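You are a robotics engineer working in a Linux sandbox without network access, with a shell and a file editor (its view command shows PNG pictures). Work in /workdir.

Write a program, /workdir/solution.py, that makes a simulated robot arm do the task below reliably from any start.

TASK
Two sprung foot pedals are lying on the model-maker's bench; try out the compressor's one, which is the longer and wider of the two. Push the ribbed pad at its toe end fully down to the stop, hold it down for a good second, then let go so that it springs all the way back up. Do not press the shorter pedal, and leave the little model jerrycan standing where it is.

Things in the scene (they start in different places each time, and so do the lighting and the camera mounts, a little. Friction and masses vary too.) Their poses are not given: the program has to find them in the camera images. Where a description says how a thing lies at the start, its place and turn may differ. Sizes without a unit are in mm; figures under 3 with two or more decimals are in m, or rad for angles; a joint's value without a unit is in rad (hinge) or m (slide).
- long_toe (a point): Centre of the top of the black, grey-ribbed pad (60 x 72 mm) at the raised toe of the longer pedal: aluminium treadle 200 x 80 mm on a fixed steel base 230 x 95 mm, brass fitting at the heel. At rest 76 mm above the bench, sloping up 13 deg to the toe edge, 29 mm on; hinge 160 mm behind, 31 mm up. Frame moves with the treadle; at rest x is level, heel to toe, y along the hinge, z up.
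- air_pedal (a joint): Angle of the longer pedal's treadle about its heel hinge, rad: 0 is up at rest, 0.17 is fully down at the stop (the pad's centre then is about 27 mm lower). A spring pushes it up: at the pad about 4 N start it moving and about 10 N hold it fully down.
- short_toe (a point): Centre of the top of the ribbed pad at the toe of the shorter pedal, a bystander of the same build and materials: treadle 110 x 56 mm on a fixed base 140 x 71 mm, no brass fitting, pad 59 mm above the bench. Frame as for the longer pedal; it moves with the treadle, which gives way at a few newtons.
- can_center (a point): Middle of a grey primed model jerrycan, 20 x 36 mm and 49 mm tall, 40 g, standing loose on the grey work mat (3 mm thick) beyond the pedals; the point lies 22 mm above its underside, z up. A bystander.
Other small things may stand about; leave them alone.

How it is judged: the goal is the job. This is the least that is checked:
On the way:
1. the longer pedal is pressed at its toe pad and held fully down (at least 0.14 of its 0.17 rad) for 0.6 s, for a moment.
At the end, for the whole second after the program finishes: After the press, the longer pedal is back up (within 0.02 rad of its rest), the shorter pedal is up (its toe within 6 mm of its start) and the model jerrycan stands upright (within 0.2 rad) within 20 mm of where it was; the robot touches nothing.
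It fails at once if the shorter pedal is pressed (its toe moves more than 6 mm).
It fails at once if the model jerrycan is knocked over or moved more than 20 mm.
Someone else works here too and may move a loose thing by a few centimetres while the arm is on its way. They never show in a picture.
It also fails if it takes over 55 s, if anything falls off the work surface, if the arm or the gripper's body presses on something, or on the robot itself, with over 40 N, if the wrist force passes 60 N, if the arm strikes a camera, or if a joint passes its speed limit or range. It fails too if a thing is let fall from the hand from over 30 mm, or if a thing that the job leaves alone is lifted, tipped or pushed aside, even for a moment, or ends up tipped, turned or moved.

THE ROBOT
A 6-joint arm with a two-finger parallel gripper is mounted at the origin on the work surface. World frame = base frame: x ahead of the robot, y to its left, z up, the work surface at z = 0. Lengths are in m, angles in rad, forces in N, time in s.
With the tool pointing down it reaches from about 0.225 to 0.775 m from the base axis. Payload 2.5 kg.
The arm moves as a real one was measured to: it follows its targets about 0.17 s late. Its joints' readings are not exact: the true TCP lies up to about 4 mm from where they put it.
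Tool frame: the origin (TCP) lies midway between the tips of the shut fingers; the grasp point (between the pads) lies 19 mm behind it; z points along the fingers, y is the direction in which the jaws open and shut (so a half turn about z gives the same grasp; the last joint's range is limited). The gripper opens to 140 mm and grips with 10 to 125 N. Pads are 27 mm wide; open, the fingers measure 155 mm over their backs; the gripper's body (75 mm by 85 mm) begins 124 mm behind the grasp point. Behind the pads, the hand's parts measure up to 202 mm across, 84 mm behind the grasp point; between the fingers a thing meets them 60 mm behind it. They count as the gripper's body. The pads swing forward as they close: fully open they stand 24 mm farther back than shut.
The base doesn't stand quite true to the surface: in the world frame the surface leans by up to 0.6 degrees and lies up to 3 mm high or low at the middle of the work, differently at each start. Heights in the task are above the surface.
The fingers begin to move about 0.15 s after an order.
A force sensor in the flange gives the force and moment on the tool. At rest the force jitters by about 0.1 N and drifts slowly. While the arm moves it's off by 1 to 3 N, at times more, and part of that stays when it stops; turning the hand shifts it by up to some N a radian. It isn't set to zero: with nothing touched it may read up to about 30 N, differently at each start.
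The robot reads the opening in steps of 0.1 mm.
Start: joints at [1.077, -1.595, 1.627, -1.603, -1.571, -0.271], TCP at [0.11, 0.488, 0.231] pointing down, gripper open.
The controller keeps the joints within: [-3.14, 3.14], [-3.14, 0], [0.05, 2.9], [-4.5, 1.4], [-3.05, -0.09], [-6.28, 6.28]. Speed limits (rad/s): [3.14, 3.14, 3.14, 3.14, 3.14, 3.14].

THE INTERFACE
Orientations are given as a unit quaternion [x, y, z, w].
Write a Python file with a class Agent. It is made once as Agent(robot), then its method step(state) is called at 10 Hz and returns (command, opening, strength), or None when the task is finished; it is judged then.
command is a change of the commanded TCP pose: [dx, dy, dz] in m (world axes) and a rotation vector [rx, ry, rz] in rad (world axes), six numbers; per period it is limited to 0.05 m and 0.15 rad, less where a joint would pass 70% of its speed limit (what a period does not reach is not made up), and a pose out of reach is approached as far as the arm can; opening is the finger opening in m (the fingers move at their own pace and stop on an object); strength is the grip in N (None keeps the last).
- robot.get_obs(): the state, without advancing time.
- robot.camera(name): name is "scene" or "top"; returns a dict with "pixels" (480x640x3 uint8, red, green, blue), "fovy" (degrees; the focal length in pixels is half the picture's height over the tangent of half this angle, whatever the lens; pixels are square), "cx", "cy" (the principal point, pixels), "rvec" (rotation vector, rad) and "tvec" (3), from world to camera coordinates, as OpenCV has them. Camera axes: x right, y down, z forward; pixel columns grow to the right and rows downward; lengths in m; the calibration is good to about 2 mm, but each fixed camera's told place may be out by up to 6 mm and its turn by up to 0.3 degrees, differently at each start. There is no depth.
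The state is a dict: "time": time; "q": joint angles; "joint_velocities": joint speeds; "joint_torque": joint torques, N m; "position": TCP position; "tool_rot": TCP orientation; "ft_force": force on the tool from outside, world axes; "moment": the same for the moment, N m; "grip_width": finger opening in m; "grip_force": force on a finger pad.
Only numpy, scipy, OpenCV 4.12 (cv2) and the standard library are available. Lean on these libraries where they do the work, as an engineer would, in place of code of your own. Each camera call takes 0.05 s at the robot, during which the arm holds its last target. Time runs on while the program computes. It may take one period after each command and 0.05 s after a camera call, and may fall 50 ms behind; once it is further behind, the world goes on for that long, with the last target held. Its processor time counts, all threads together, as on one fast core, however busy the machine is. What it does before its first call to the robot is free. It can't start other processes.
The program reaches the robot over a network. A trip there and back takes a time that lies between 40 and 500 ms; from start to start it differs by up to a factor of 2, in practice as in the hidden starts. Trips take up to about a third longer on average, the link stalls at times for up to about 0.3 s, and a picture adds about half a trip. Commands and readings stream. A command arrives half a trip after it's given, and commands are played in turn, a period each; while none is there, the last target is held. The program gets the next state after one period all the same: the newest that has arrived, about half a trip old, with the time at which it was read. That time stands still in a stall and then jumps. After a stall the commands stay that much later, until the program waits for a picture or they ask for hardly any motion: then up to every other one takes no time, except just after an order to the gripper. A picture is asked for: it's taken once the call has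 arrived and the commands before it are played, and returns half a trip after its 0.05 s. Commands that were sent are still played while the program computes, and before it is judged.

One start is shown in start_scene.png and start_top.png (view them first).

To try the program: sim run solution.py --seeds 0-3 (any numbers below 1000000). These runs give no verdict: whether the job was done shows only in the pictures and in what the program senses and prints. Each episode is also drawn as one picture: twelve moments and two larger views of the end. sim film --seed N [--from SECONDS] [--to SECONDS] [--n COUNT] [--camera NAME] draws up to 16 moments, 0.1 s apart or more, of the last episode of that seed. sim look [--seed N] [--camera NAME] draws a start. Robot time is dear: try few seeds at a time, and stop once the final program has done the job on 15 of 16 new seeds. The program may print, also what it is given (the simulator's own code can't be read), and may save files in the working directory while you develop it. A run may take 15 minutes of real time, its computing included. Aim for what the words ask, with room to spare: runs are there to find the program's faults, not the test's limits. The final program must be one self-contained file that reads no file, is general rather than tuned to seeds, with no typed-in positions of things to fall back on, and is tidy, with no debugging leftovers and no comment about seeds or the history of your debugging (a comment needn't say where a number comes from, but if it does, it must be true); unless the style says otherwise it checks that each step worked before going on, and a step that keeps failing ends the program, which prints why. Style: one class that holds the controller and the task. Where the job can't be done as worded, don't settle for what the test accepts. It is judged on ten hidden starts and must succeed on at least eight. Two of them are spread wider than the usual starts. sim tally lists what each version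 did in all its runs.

View /workdir/start_scene.png

View /workdir/start_top.png

```bash
cd /workdir; ls -la; sim --help; sim run --help; sim look --help; sim film --help; nproc
```

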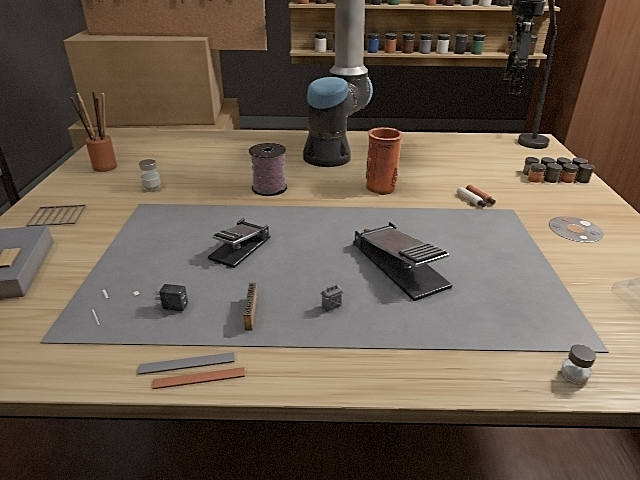

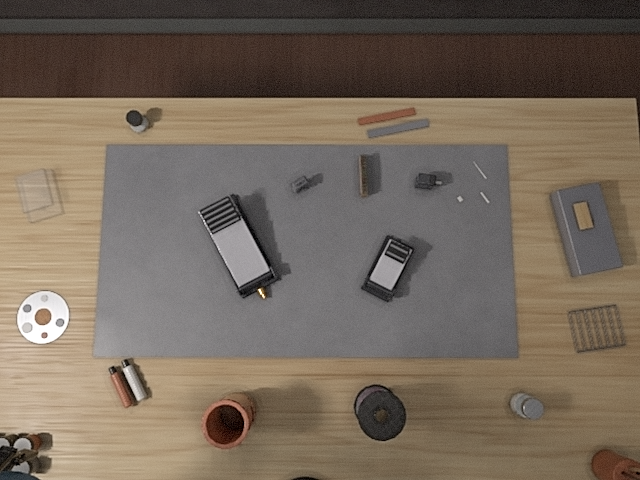

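```text
total 904
drwxr-xr-x  3 agent agent   4096 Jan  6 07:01 .
drwxr-xr-x 23 root  root    4096 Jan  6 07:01 ..
drwxr-xr-x  2 agent agent   4096 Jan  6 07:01 pics
-rw-r--r--  1 agent agent 465097 Jan  1  1970 start_scene.png
-rw-r--r--  1 agent agent 443747 Jan  1  1970 start_top.png
usage: sim [-h] {run,look,film,tally} ...

positional arguments:
  {run,look,film,tally}

options:
  -h, --help            show this help message and exit
usage: sim run [-h] [--seeds SEEDS] [--film] program

positional arguments:
  program

options:
  -h, --help     show this help message and exit
  --seeds SEEDS
  --film
usage: sim look [-h] [--seed SEED] [--camera CAMERA]

options:
  -h, --help       show this help message and exit
  --seed SEED
  --camera CAMERA
usage: sim film [-h] [--seed SEED] [--from START] [--to STOP] [--n N]
                [--camera CAMERA]

options:
  -h, --help       show this help message and exit
  --seed SEED
  --from START
  --to STOP
  --n N
  --camera CAMERA
4
```

```bash
cd /workdir; for s in 0 1 2 3 4 5 6 7 8 9 10 11; do sim look --seed $s --camera top; sim look --seed $s --camera scene; done; ls pics; sim tally
```

```text
picture: /workdir/pics/look_1.png
picture: /workdir/pics/look_2.png
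picture: /workdir/pics/look_3.png
picture: /workdir/pics/look_4.png
picture: /workdir/pics/look_5.png
picture: /workdir/pics/look_6.png
picture: /workdir/pics/look_7.png
picture: /workdir/pics/look_8.png
picture: /workdir/pics/look_9.png
picture: /workdir/pics/look_10.png
picture: /workdir/pics/look_11.png
picture: /workdir/pics/look_12.png
picture: /workdir/pics/look_13.png
picture: /workdir/pics/look_14.png
picture: /workdir/pics/look_15.png
picture: /workdir/pics/look_16.png
picture: /workdir/pics/look_17.png
picture: /workdir/pics/look_18.png
picture: /workdir/pics/look_19.png
picture: /workdir/pics/look_20.png
picture: /workdir/pics/look_21.png
picture: /workdir/pics/look_22.png
picture: /workdir/pics/look_23.png
picture: /workdir/pics/look_24.png
look_1.png
look_10.png
look_11.png
look_12.png
look_13.png
look_14.png
look_15.png
look_16.png
look_17.png
look_18.png
look_19.png
look_2.png
look_20.png
look_21.png
look_22.png
look_23.png
look_24.png
look_3.png
look_4.png
look_5.png
look_6.png
look_7.png
look_8.png
look_9.png
no runs yet
```

```bash
cd /workdir; python3 -c "
import cv2,numpy as np
for n,o in (('top',1),('scene',2)):
    im=[cv2.imread(f'pics/look_{2*i+o}.png') for i in range(12)]
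    print(im[0].shape)
    cv2.imwrite(f'm_{n}.png',np.vstack([np.hstack(im[i:i+3]) for i in range(0,12,3)]))
"
```

View /workdir/m_top.png

View /workdir/m_scene.png

```text
(480, 640, 3)
(480, 640, 3)
```

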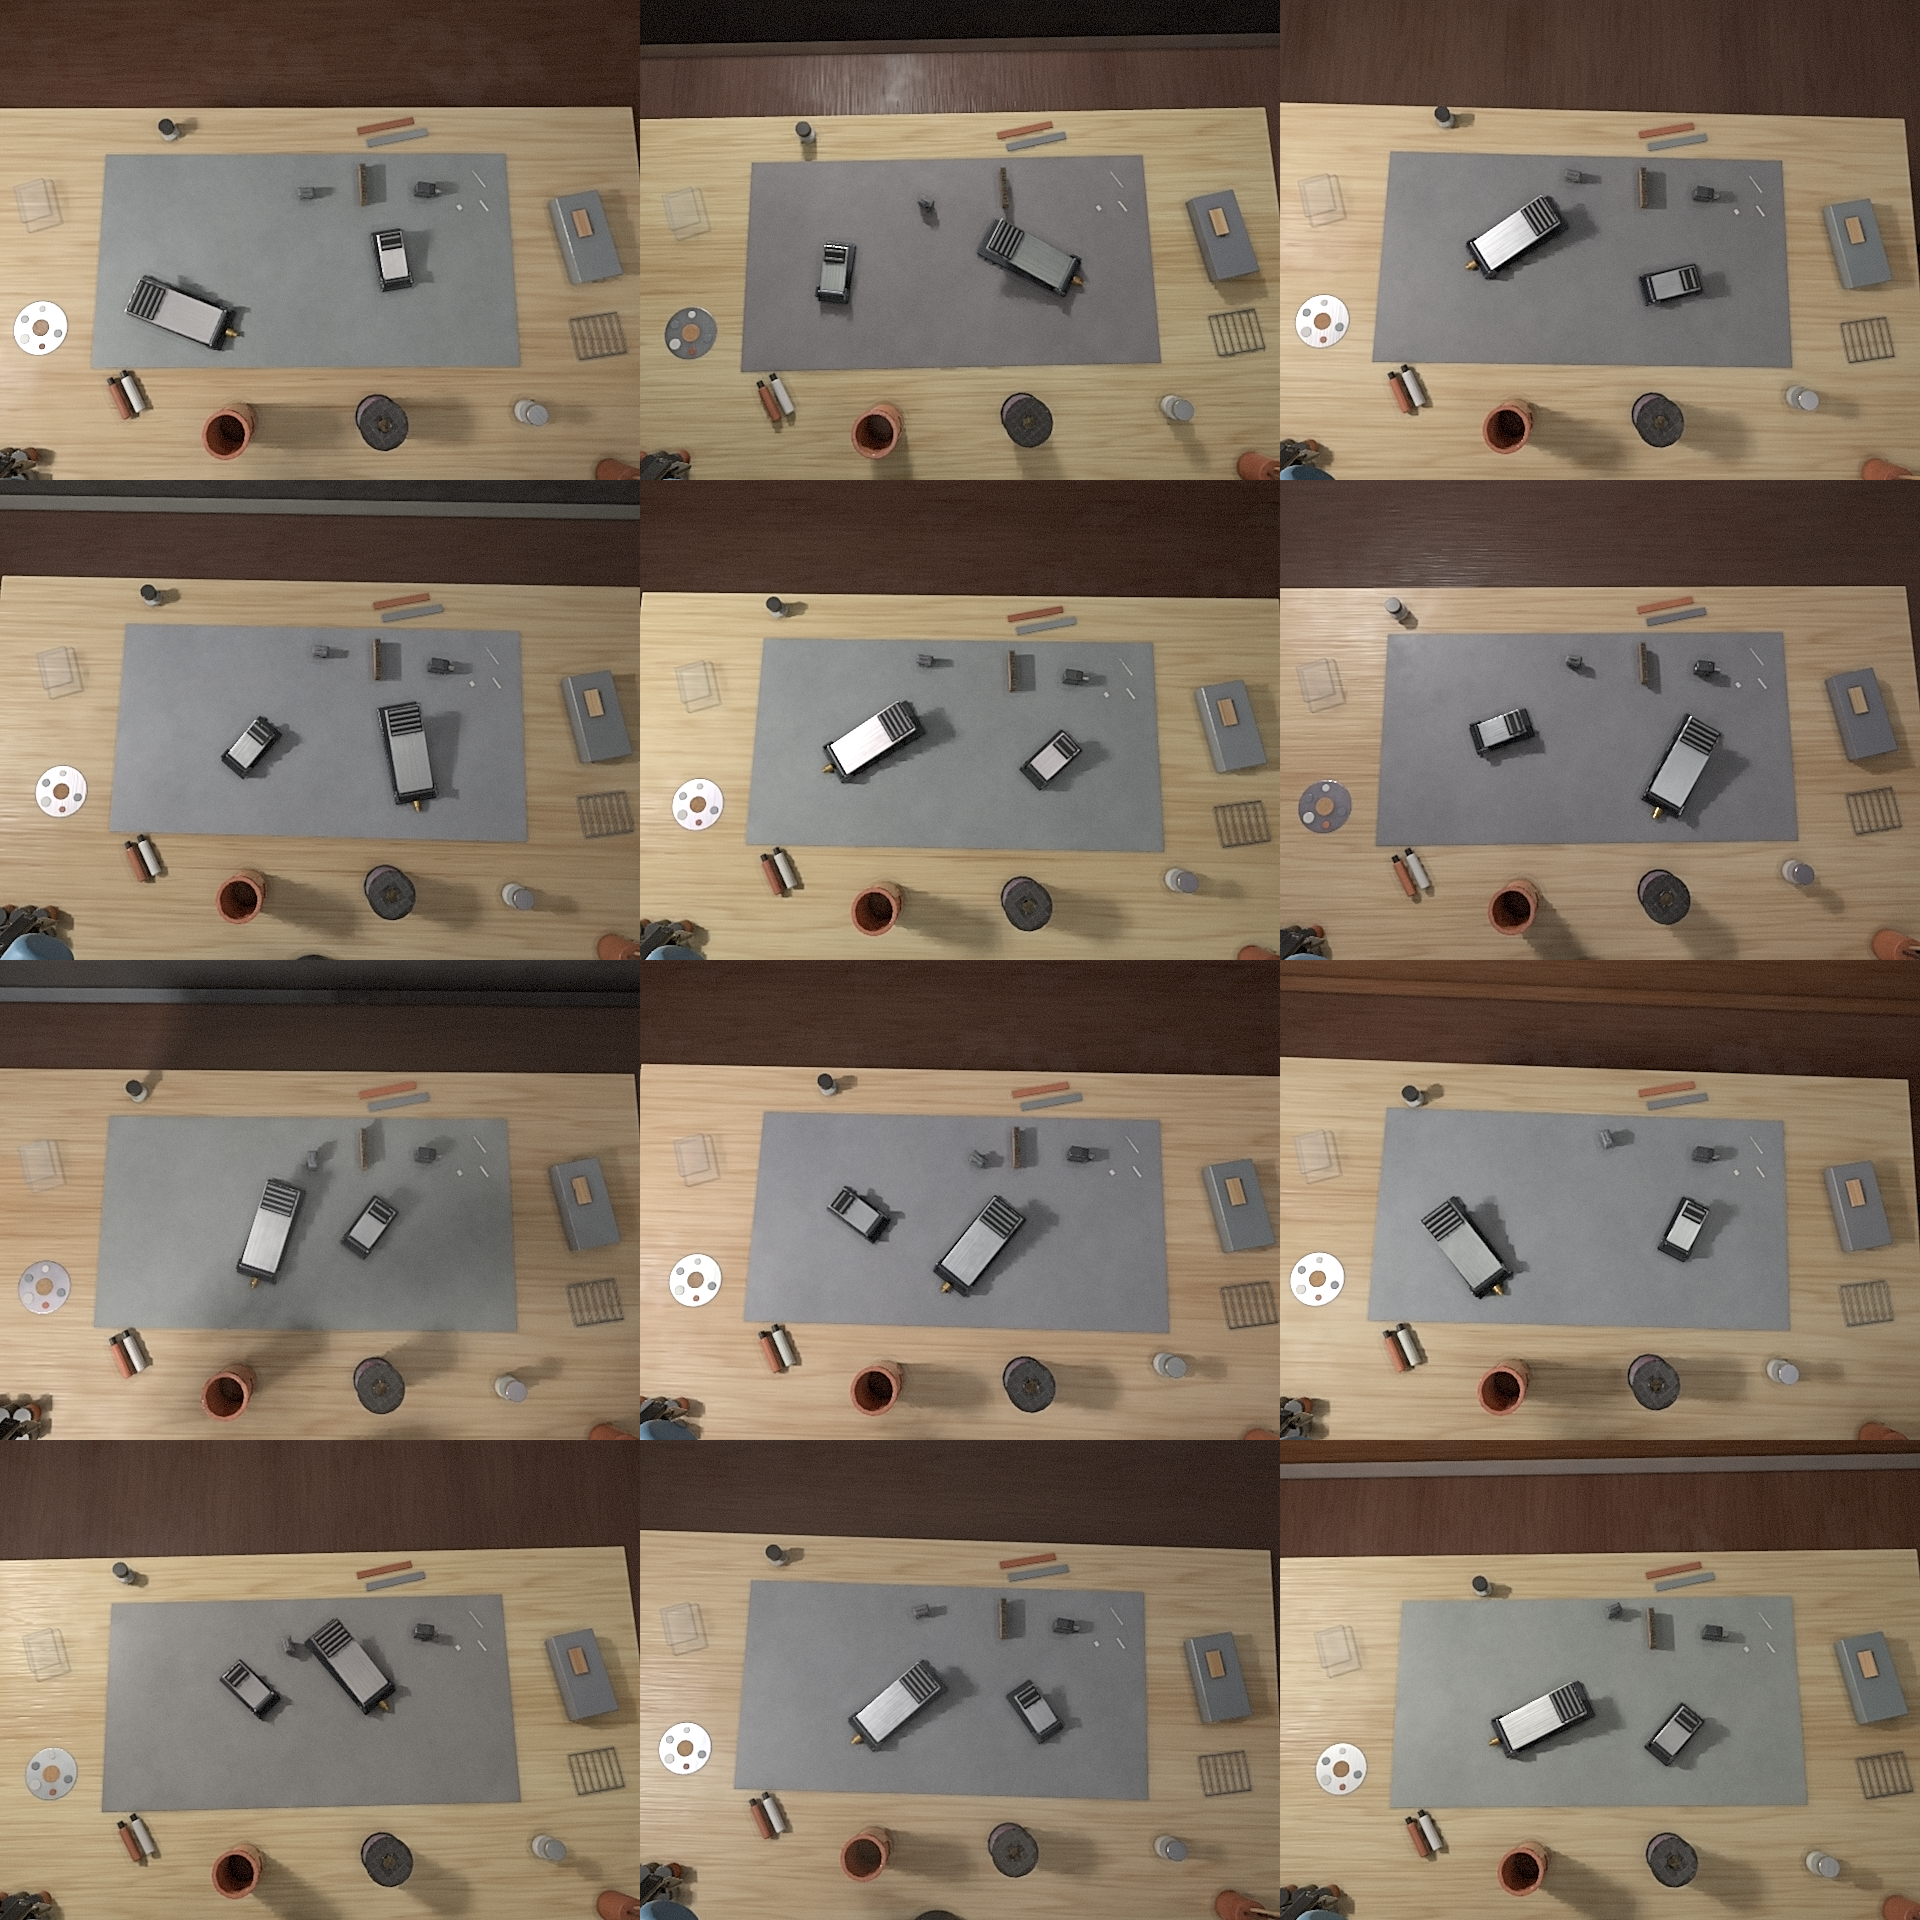

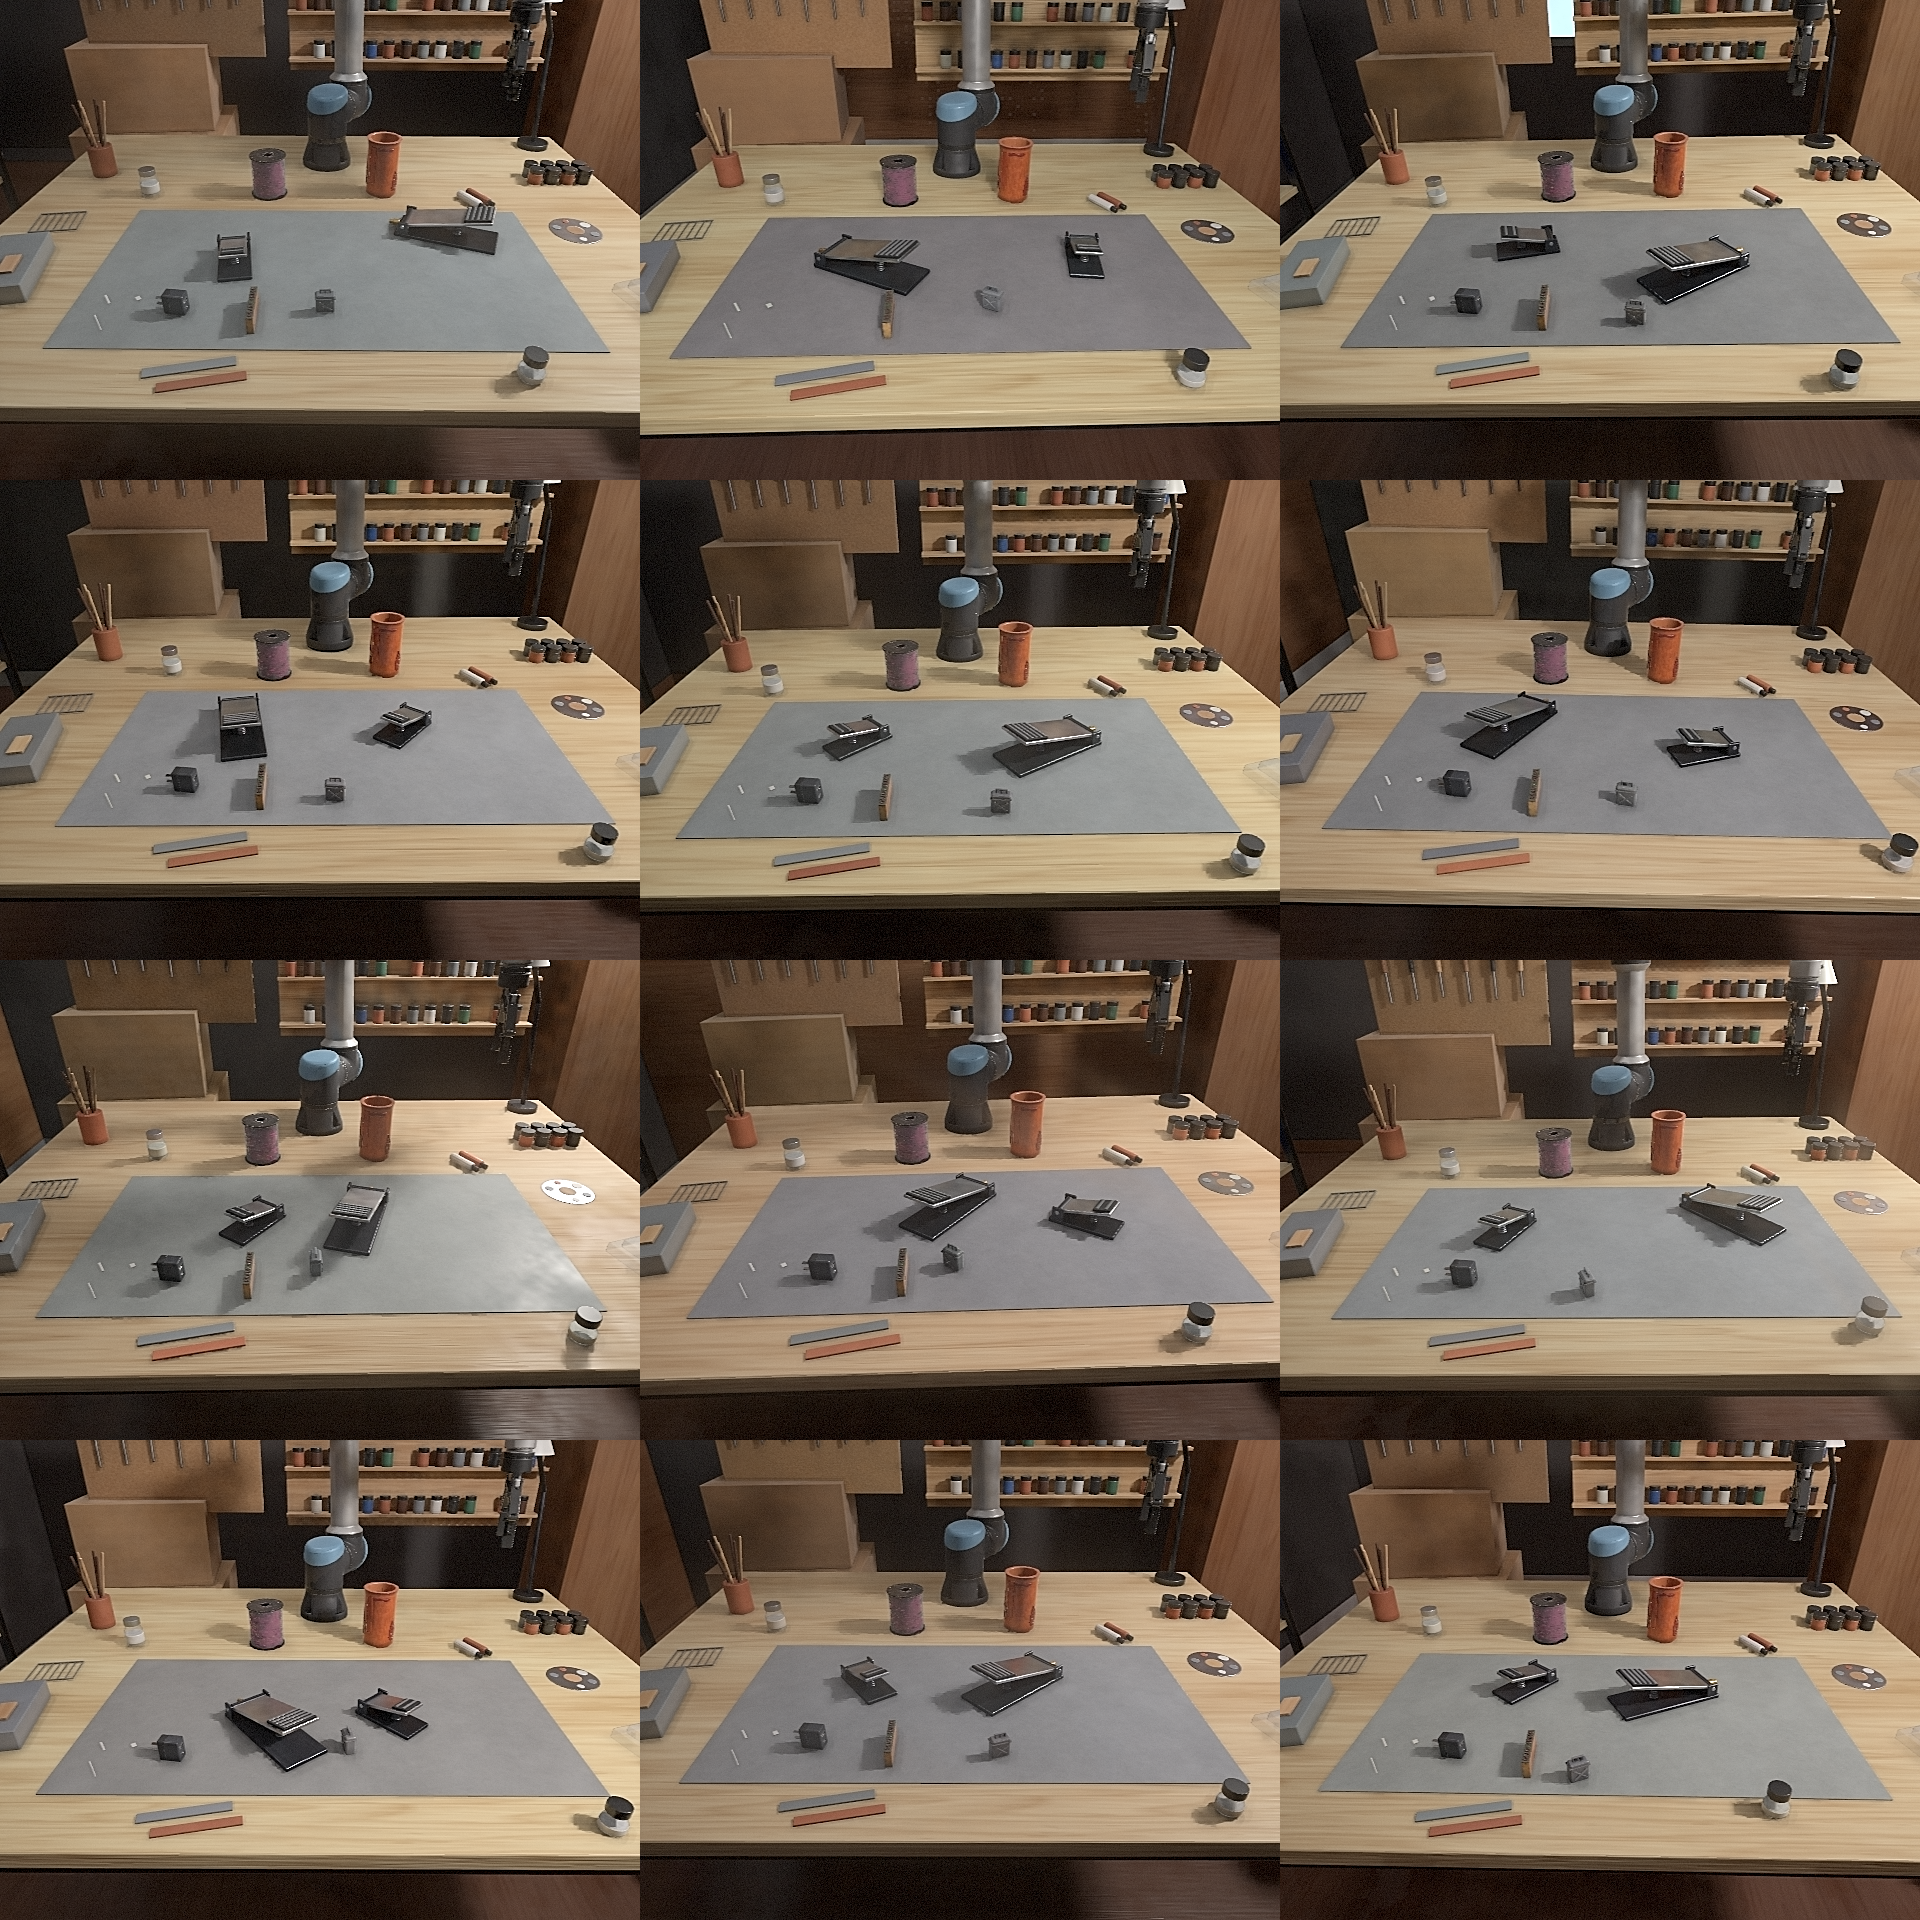

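```bash
cd /workdir; mkdir -p data; cat > grab.py <<'E'
import pickle,time,os
class Agent:
    def __init__(s,robot): s.r=robot
    def step(s,st):
        d={n:s.r.camera(n) for n in('top','scene')}
        d['st']=st
        print(st,{n:{k:v for k,v in d[n].items() if k!='pixels'} for n in('top','scene')})
        pickle.dump(d,open(f'/workdir/data/g{time.time_ns()}.pkl','wb'))
E
sim run grab.py --seeds 0-5; ls data
```

```text
seed 0: ran (1.87 s)
  peaks (forces smoothed over 0.04 s; joint_speed as a share of its limit): {'wrist_N': 0.03, 'joint_speed': 0.0}
  printed:
    {'time': 0.0, 'q': array([ 1.0767  , -1.5945  ,  1.6272  , -1.6035  , -1.5708  , -0.271308]), 'joint_velocities': array([ 7.02927715e-04, -1.46457193e-04, -1.63211843e-04, -9.02737195e-04,
            4.64542021e-04,  6.42112416e-05]), 'joint_torque': array([ 4.43773305e-02, -2.28639645e+01, -2.36875099e+01, -2.67175935e+00,
           -2.19488688e-02,  1.60459215e-02]), 'position': array([0.11047625, 0.48765095, 0.23119886]), 'tool_rot': array([7.81328962e-01, 6.24119423e-01, 2.40945336e-06, 9.69923897e-07]), 'ft_force': array([ 3.23529288,  5.62669748, -9.38698347]), 'moment': array([ 0.14935266, -0.18982244, -0.06101541]), 'grip_force': 0.0, 'grip_width': 0.14003000000000002} {'top': {'fovy': 48.997893159776005, 'cx': 314.983446589221, 'cy': 243.88397107714906, 'rvec': array([ 2.12131642, -2.13756724,  0.18153843]), 'tvec': array([-0.01635751,  0.60594463,  1.12603533])}, 'scene': {'fovy': 53.07101955578038, 'cx': 323.1549452804314, 'cy': 239.48825584518667, 'rvec': array([ 1.58680724,  1.6055169 , -0.89109397]), 'tvec': array([ 0.00758707, -0.23320511,  1.52397367])}}
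seed 1: ran (1.75 s)
  peaks (forces smoothed over 0.04 s; joint_speed as a share of its limit): {'wrist_N': 0.02, 'joint_speed': 0.0}
  printed:
    {'time': 0.0, 'q': array([ 1.0767  , -1.5945  ,  1.6272  , -1.6035  , -1.5708  , -0.271296]), 'joint_velocities': array([-4.09325974e-04,  4.20647931e-04, -9.72180302e-04,  4.59530017e-05,
            7.50190216e-04,  5.44002903e-04]), 'joint_torque': array([-1.97357576e-01, -2.25179634e+01, -2.36926818e+01, -2.68350160e+00,
            1.40557533e-02,  3.73035100e-02]), 'position': array([0.11047625, 0.48765095, 0.23119886]), 'tool_rot': array([7.81332706e-01, 6.24114735e-01, 2.40945918e-06, 9.69909440e-07]), 'ft_force': array([ 0.67448199, -5.78585158, -2.43194005]), 'moment': array([-0.05276037,  0.02461507, -0.05266314]), 'grip_force': 0.0, 'grip_width': 0.14003000000000002} {'top': {'fovy': 48.997893159776005, 'cx': 314.983446589221, 'cy': 243.88397107714906, 'rvec': array([ 2.10897735, -2.15253768,  0.18356291]), 'tvec': array([0.00486132, 0.60040928, 1.14809752])}, 'scene': {'fovy': 53.07101955578038, 'cx': 323.1549452804314, 'cy': 239.48825584518667, 'rvec': array([ 1.58753417,  1.54627146, -0.90272825]), 'tvec': array([-0.0183489 , -0.22014068,  1.51589618])}}
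seed 2: ran (1.73 s)
  peaks (forces smoothed over 0.04 s; joint_speed as a share of its limit): {'wrist_N': 0.03, 'joint_speed': 0.0}
  printed:
    {'time': 0.0, 'q': array([ 1.0767  , -1.5945  ,  1.6272  , -1.6035  , -1.5708  , -0.271296]), 'joint_velocities': array([-0.00012612, -0.00020452,  0.00021359,  0.00081947,  0.00038723,
           -0.00059398]), 'joint_torque': array([ 1.01338710e-01, -2.30433132e+01, -2.36838761e+01, -2.66825285e+00,
           -1.64048534e-02, -2.88273073e-02]), 'position': array([0.11047625, 0.48765095, 0.23119886]), 'tool_rot': array([7.81332706e-01, 6.24114735e-01, 2.40945918e-06, 9.69909440e-07]), 'ft_force': array([-0.24718302, -1.8580106 , -8.16789626]), 'moment': array([ 0.05440741,  0.11819331, -0.02680136]), 'grip_force': 0.0, 'grip_width': 0.14003000000000002} {'top': {'fovy': 48.997893159776005, 'cx': 314.983446589221, 'cy': 243.88397107714906, 'rvec': array([ 2.15169744, -2.12222837,  0.21184715]), 'tvec': array([-0.0293708 ,  0.60617546,  1.14912504])}, 'scene': {'fovy': 53.07101955578038, 'cx': 323.1549452804314, 'cy': 239.48825584518667, 'rvec': array([ 1.59314156,  1.60245176, -0.92614854]), 'tvec': array([ 0.02924768, -0.24388911,  1.53214141])}}
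seed 3: ran (1.78 s)
  peaks (forces smoothed over 0.04 s; joint_speed as a share of its limit): {'wrist_N': 0.02, 'joint_speed': 0.0}
  printed:
    {'time': 0.0, 'q': array([ 1.0767  , -1.5945  ,  1.6272  , -1.6035  , -1.5708  , -0.271296]), 'joint_velocities': array([-0.0003427 ,  0.00041966, -0.00035381,  0.00096934, -0.00059059,
           -0.0003563 ]), 'joint_torque': array([ 2.80361504e-01, -2.31158207e+01, -2.36913492e+01, -2.62270984e+00,
            1.97100594e-02, -5.65390721e-03]), 'position': array([0.11047625, 0.48765095, 0.23119886]), 'tool_rot': array([7.81332706e-01, 6.24114735e-01, 2.40945918e-06, 9.69909440e-07]), 'ft_force': array([2.78405881, 0.27309826, 0.81528253]), 'moment': array([-1.05992207e-05, -3.69610966e-02, -1.25170697e-02]), 'grip_force': 0.0, 'grip_width': 0.14003000000000002} {'top': {'fovy': 48.997893159776005, 'cx': 314.983446589221, 'cy': 243.88397107714906, 'rvec': array([ 2.15843716, -2.11036103,  0.15582324]), 'tvec': array([-0.00753678,  0.58495971,  1.15681133])}, 'scene': {'fovy': 53.07101955578038, 'cx': 323.1549452804314, 'cy': 239.48825584518667, 'rvec': array([ 1.60281001,  1.60177729, -0.90174588]), 'tvec': array([ 0.02003373, -0.25407827,  1.5288482 ])}}
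seed 4: ran (1.93 s)
  peaks (forces smoothed over 0.04 s; joint_speed as a share of its limit): {'wrist_N': 0.03, 'joint_speed': 0.0}
  printed:
    {'time': 0.0, 'q': array([ 1.0767  , -1.5945  ,  1.6272  , -1.6035  , -1.5708  , -0.271296]), 'joint_velocities': array([-0.00051669,  0.00020419, -0.00018822, -0.00049032, -0.00034352,
            0.00015421]), 'joint_torque': array([-1.49756368e-01, -2.25885271e+01, -2.37230928e+01, -2.67411687e+00,
           -5.71721878e-02, -2.18490761e-02]), 'position': array([0.11047625, 0.48765095, 0.23119886]), 'tool_rot': array([7.81332706e-01, 6.24114735e-01, 2.40945918e-06, 9.69909440e-07]), 'ft_force': array([-7.25130486, -0.86510088, -2.04475632]), 'moment': array([-0.00271754,  0.22663005, -0.06667019]), 'grip_force': 0.0, 'grip_width': 0.14003000000000002} {'top': {'fovy': 48.997893159776005, 'cx': 314.983446589221, 'cy': 243.88397107714906, 'rvec': array([ 2.13337635, -2.10846751,  0.17405976]), 'tvec': array([-0.00480927,  0.60765748,  1.14824894])}, 'scene': {'fovy': 53.07101955578038, 'cx': 323.1549452804314, 'cy': 239.48825584518667, 'rvec': array([ 1.58189395,  1.56475002, -0.93528871]), 'tvec': array([-0.01046255, -0.19670047,  1.5397579 ])}}
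seed 5: ran (1.76 s)
  peaks (forces smoothed over 0.04 s; joint_speed as a share of its limit): {'wrist_N': 0.02, 'joint_speed': 0.0}
  printed:
    {'time': 0.0, 'q': array([ 1.0767  , -1.5945  ,  1.6272  , -1.6035  , -1.5708  , -0.271296]), 'joint_velocities': array([ 7.99465017e-05,  6.73396211e-04, -9.87369663e-04, -1.81067269e-04,
           -4.68219496e-04,  2.40111521e-04]), 'joint_torque': array([ 4.95930363e-02, -2.31699854e+01, -2.37314635e+01, -2.63300564e+00,
           -6.78126548e-02,  1.86451535e-02]), 'position': array([0.11047625, 0.48765095, 0.23119886]), 'tool_rot': array([7.81332706e-01, 6.24114735e-01, 2.40945918e-06, 9.69909440e-07]), 'ft_force': array([ 1.04149899, -6.52858758, -1.36551408]), 'moment': array([-0.3947201 , -0.12016077,  0.25904659]), 'grip_force': 0.0, 'grip_width': 0.14003000000000002} {'top': {'fovy': 48.997893159776005, 'cx': 314.983446589221, 'cy': 243.88397107714906, 'rvec': array([ 2.12125141, -2.15402903,  0.19007642]), 'tvec': array([-0.0093334 ,  0.59517477,  1.13793036])}, 'scene': {'fovy': 53.07101955578038, 'cx': 323.1549452804314, 'cy': 239.48825584518667, 'rvec': array([ 1.56451569,  1.60006664, -0.89061717]), 'tvec': array([ 0.01852747, -0.22564447,  1.52496586])}}
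6 run
g1799218965743431082.pkl
g1799218965791076379.pkl
g1799218965856836472.pkl
g1799218966038871030.pkl
g1799218969349957935.pkl
g1799218969479985130.pkl
```

```bash
cd /workdir; cat > v1.py <<'E'
import pickle,glob,cv2,numpy as np
def K(c):
    f=240/np.tan(np.radians(c['fovy'])/2); return np.array([[f,0,c['cx']],[0,f,c['cy']],[0,0,1]])
out=[];out2=[]
for f in sorted(glob.glob('data/g*.pkl')):
    d=pickle.load(open(f,'rb'))
    for n in('top','scene'):
        c=d[n];R=cv2.Rodrigues(c['rvec'])[0];print(n,-R.T@c['tvec'])
    c=d['top'];im=c['pixels'][...,::-1]
    hsv=cv2.cvtColor(im,cv2.COLOR_BGR2HSV)
    m=(cv2.GaussianBlur(hsv[...,2],(0,0),1)<50).astype('u1');m[:150]=0;m[365:]=0;m[:,:100]=0;m[:,530:]=0
    m=cv2.dilate(m,np.ones((9,9)))
    n,l,s,ce=cv2.connectedComponentsWithStats(m);i=1+np.argmax(s[1:,4]);x,y=ce[i].astype(int)
    out.append(cv2.resize(im[y-75:y+75,x-75:x+75],None,fx=4,fy=4,interpolation=cv2.INTER_CUBIC))
    R=cv2.Rodrigues(c['rvec'])[0];o=-R.T@c['tvec'];r=R.T@np.linalg.inv(K(c))@[x,y,1];p=o+r*(0.04-o[2])/r[2];print(p)
    c=d['scene'];u=cv2.projectPoints(p[None],c['rvec'],c['tvec'],K(c),None)[0].ravel().astype(int)
    out2.append(cv2.resize(c['pixels'][u[1]-50:u[1]+50,u[0]-75:u[0]+75,::-1],None,fx=4,fy=4,interpolation=cv2.INTER_CUBIC))
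cv2.imwrite('z.png',np.vstack([np.hstack(out[:3]),np.hstack(out2[:3]),np.hstack(out[3:]),np.hstack(out2[3:])]))
E
python3 v1.py
```

View /workdir/z.png

```text
top [ 0.3971386  -0.00995526  1.23394852]
scene [ 1.43666231 -0.01552625  0.58145875]
[ 0.53241288 -0.19351887  0.04      ]
top [3.93145917e-01 1.00505007e-03 1.23864239e+00]
scene [ 1.44156542e+00 -1.01494672e-03  5.74180059e-01]
[0.62036085 0.14295149 0.04      ]
top [ 0.39427557 -0.00619677  1.23416013]
scene [ 1.43160206 -0.02794956  0.54449444]
[ 0.55461374 -0.17572026  0.04      ]
top [ 0.40266284 -0.0238815   1.21354206]
scene [ 1.42397275 -0.00786811  0.59091256]
[0.45018763 0.21239065 0.04      ]
top [ 0.3960538  -0.00612862  1.22160118]
scene [ 1.43041271 -0.02244323  0.57462628]
[ 0.50015498 -0.2059905   0.04      ]
top [ 0.39387031 -0.01701951  1.2378703 ]
scene [1.4424482  0.01214368 0.57345501]
[ 0.53125725 -0.21497717  0.04      ]
```

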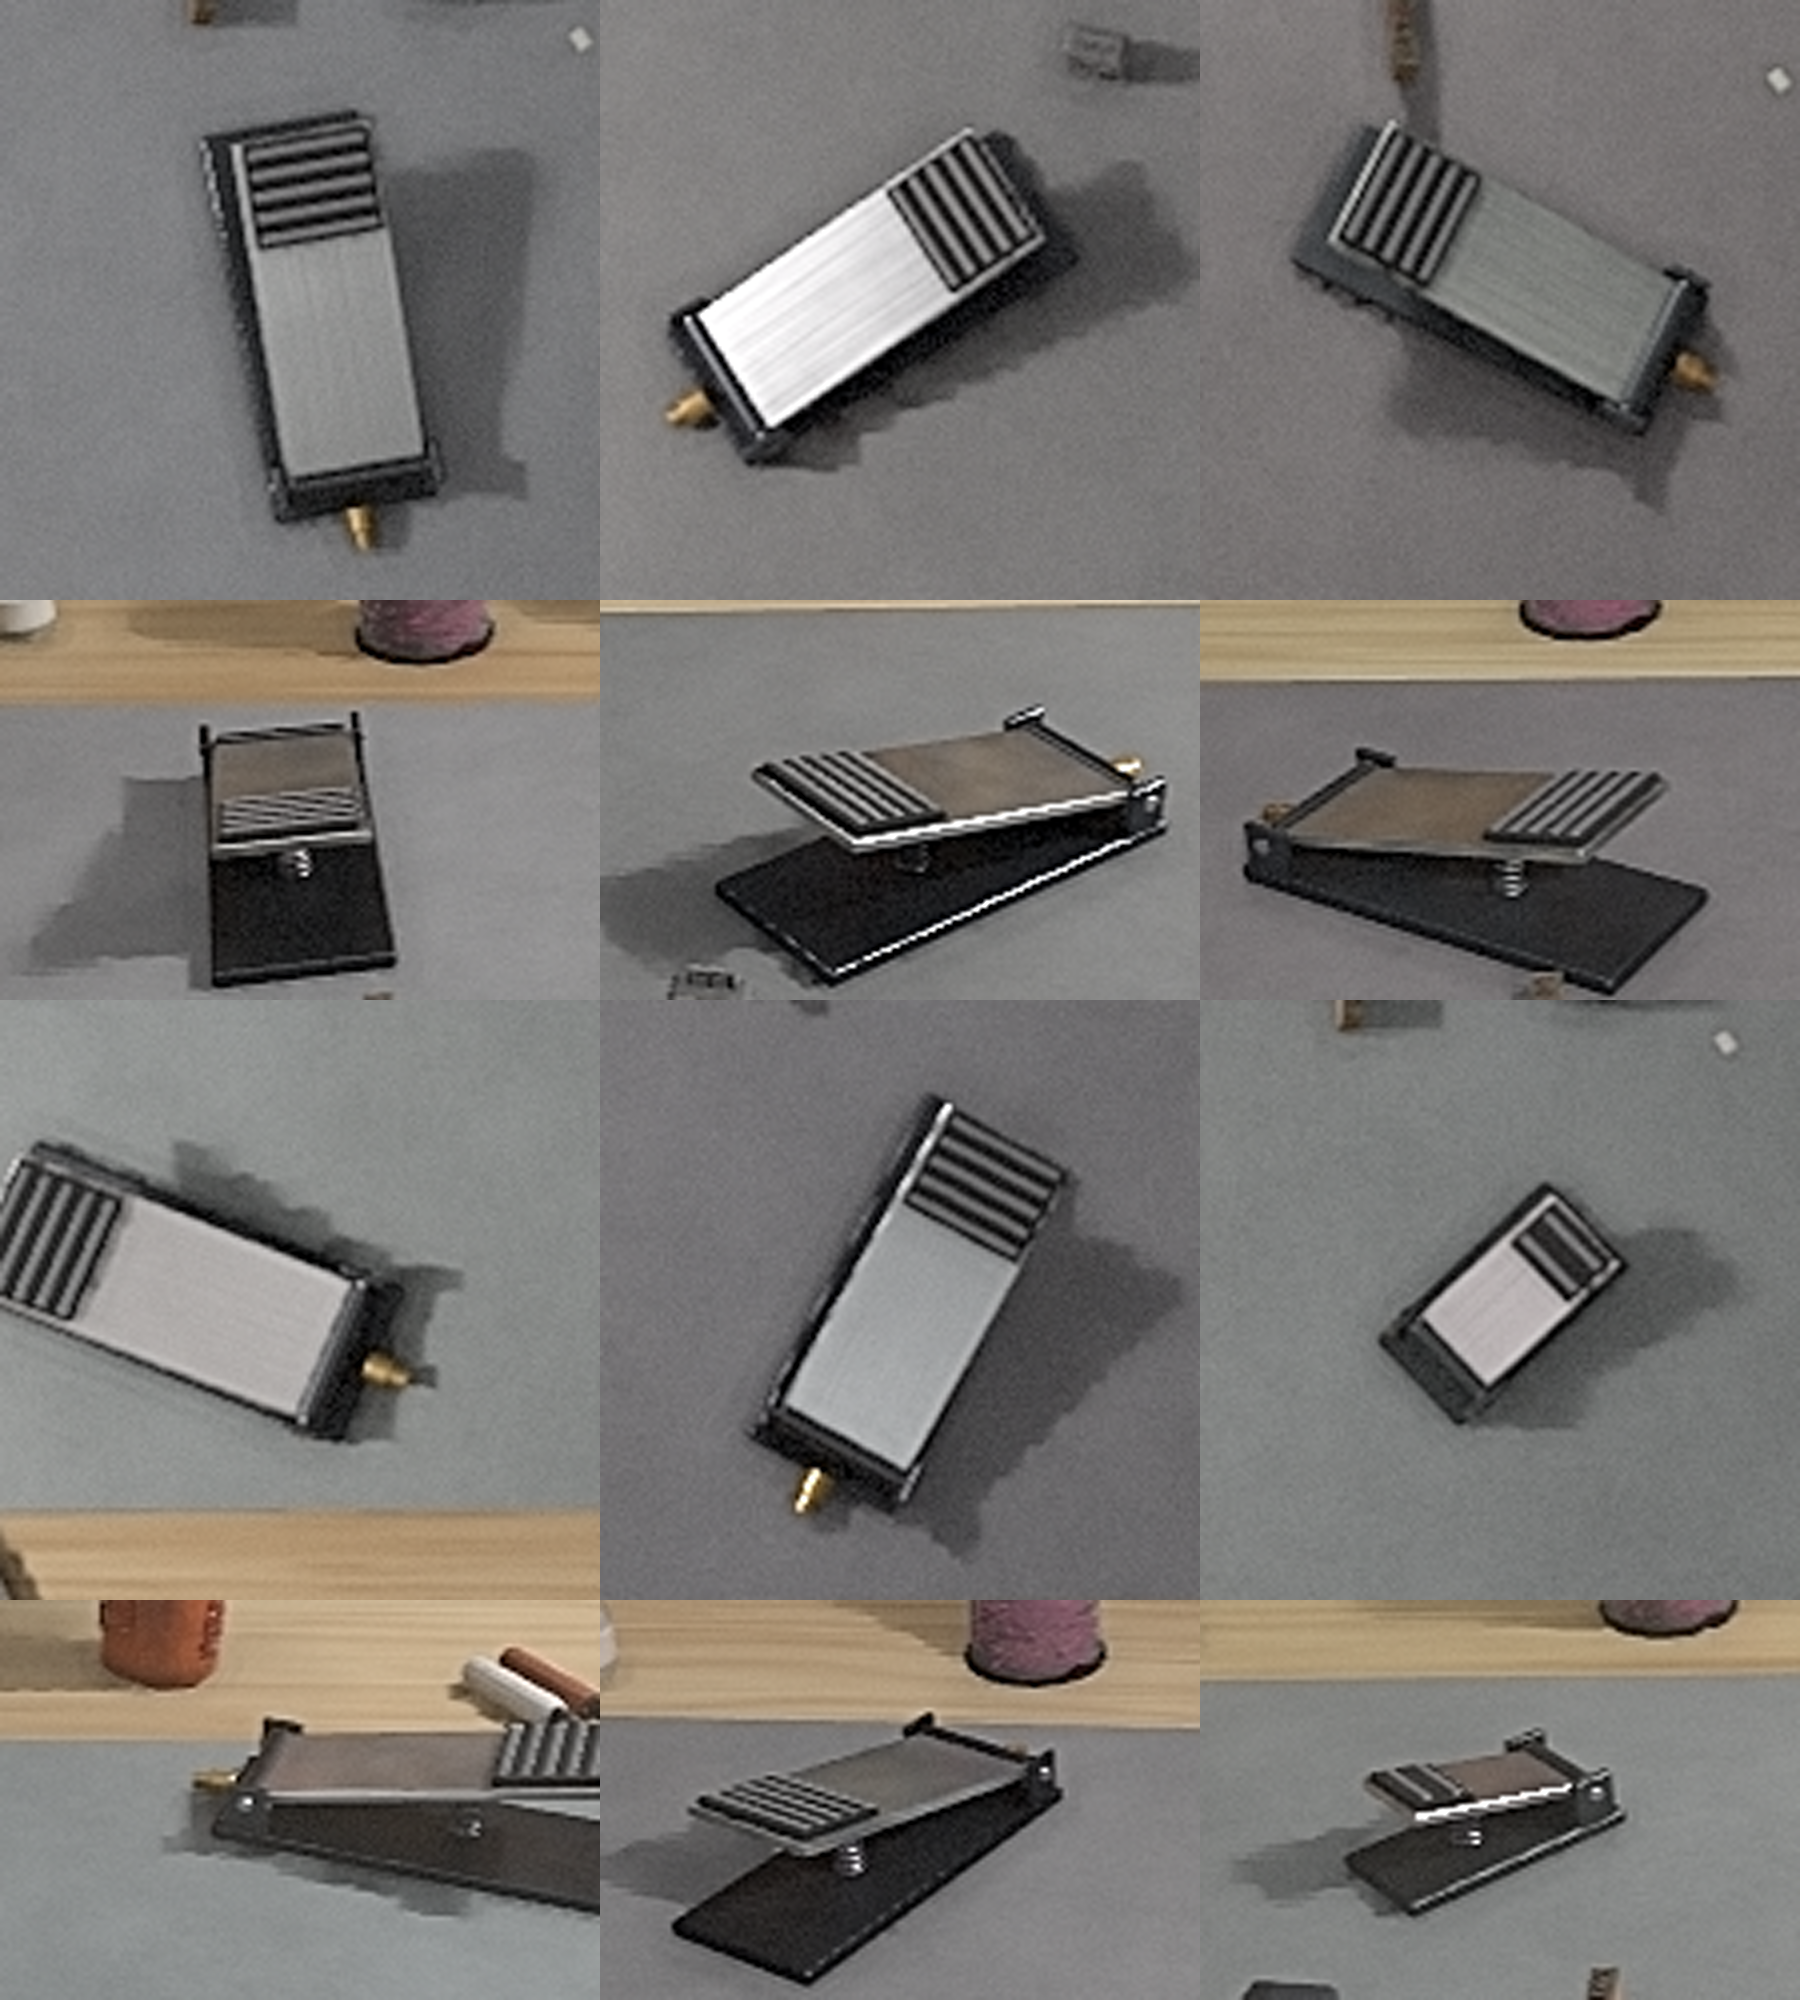

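```bash
cd /workdir; cat > v2.py <<'E'
import pickle,glob,cv2,numpy as np,time
from scipy.optimize import minimize
def P(c):
    f=240/np.tan(np.radians(c['fovy'])/2); return np.array([[f,0,c['cx']],[0,f,c['cy']],[0,0,1]])@np.c_[cv2.Rodrigues(c['rvec'])[0],c['tvec']]
def warp(c,o,a,b,u0,u1,v0,v1,res):
    H=P(c)@np.array([np.r_[a*res,0],np.r_[b*res,0],np.r_[o+a*u0+b*v0,1]]).T
    return cv2.warpPerspective(c['pixels'],H,(round((u1-u0)/res)+1,round((v1-v0)/res)+1),flags=cv2.INTER_LINEAR|cv2.WARP_INVERSE_MAP).astype('f4')
def fr(p,sl=np.radians(13)):
    c,s=np.cos(p[2]),np.sin(p[2]);return np.array([p[0],p[1],.076]),np.array([c*np.cos(sl),s*np.cos(sl),np.sin(sl)]),np.array([-s,c,0])
def ribs(u,pitch=.011): return np.cos(2*np.pi*u/pitch)
ims=[]
for f in sorted(glob.glob('data/g*.pkl')):
    d=pickle.load(open(f,'rb'));c=d['top']
    g=warp(c,np.array([0,0,.076]),np.eye(3)[0],np.eye(3)[1],.3,.8,-.45,.45,.002).mean(2)
    X,Y=np.meshgrid(*[np.arange(-14,15)*.002]*2);best=(0,)
    for yaw in np.radians(np.arange(-90,90,4)):
        r=cv2.matchTemplate(g,ribs(X*np.cos(yaw)+Y*np.sin(yaw)).astype('f4'),cv2.TM_CCOEFF_NORMED);_,m,_,l=cv2.minMaxLoc(r)
        best=max(best,(m,.3+(l[0]+14)*.002,-.45+(l[1]+14)*.002,yaw))
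    print(best)
    ims.append(warp(c,*fr(best[1:]),-.23,.07,-.07,.07,.0005)[...,::-1])
    print(warp(c,*fr(best[1:]),-.04,.04,-.02,.02,.001).mean((0,2)).astype(int))
cv2.imwrite('z.png',np.vstack([np.hstack(ims[i:i+2]) for i in(0,2,4)]))
E
python3 v2.py
```

View /workdir/z.png

```text
(0.6920945048332214, 0.592, -0.194, np.float64(0.24434609527920614))
[147 148 148 148 147 144 142 139 132 118  95  70  52  57  79 103 114 111
  96  70  42  24  19  26  43  66  90 108 116 111  93  67  40  23  20  28
  45  69  93 111 118 114  98  72  43  24  20  27  42  64  88 108 117 112
  95  68  40  23  20  27  44  66  89 108 116 110  92  70  58  61  75  85
  82  66  48  38  35  41  55  73  92]
(0.6813960671424866, 0.6699999999999999, 0.09800000000000003, np.float64(-1.0122909661567112))
[102  81  89 112 128 126 107  78  50  30  22  26  45  76 109 133 142 136
 116  87  56  31  20  23  43  74 107 131 141 137 119  92  61  35  21  22
  37  66  99 125 137 135 118  92  62  37  23  23  36  64  98 124 137 135
 118  92  64  45  46  63  80  85  77  61  44  37  36  37  38  39  40  42
  45  50  55  61  66  72  79  87  95]
(0.7899491190910339, 0.604, -0.122, np.float64(1.0821041362364843))
[123 123 121 116 111 105 100  95  87  75  60  48  49  64  87 107 115 108
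  89  61  32  17  17  30  52  76  99 115 118 109  87  59  33  18  17  29
  51  76  98 113 118 110  92  65  36  18  17  28  47  72  96 113 119 112
  92  64  36  21  21  33  54  78  99 114 118 107  83  56  49  80 128 159
 163 141 100  64  51  51  56  60  62]
(0.46846258640289307, 0.344, -0.328, np.float64(-0.03490658503988659))
[136 134 133 131 129 128 129 130 132 130 125 121 117 116 122 127 131 133
 130 126 124 122 121 121 121 122 124 126 129 131 131 127 123 122 122 122
 123 124 124 125 125 126 126 126 126 126 126 126 126 125 125 124 124 124
 124 125 125 125 126 125 125 125 125 125 125 125 125 125 125 125 124 124
 124 124 125 125 125 125 125 125 124]
(0.6457335352897644, 0.56, -0.248, np.float64(-0.5235987755982988))
[148 148 148 147 145 143 141 140 134 118  88  54  38  51  78 100 110 104
  88  63  38  23  19  26  41  63  87 104 110 102  83  57  34  21  19  27
  45  69  91 108 112 104  84  57  33  22  21  28  43  66  90 106 109  99
  78  51  28  20  22  31  47  70  92 106 106  92  70  50  44  57  77  93
 100 102 102 101 100 100 100 101 101]
(0.7158675789833069, 0.614, 0.12999999999999995, np.float64(-1.0122909661567112))
[165 119  95 104 125 132 120  97  69  47  36  35  45  70 102 129 142 140
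 123  96  69  48  37  36  47  72 103 130 144 142 127 102  74  52  40  39
  49  70 100 126 141 141 125 100  75  55  45  44  52  73 101 126 140 139
 125 102  76  56  51  60  75  86  87  77  63  51  46  46  48  49  50  52
  53  52  50  45  42  44  49  57  65]
[ WARN:0@1.085] global loadsave.cpp:1063 imwrite_ Unsupported depth image for selected encoder is fallbacked to CV_8U.
```

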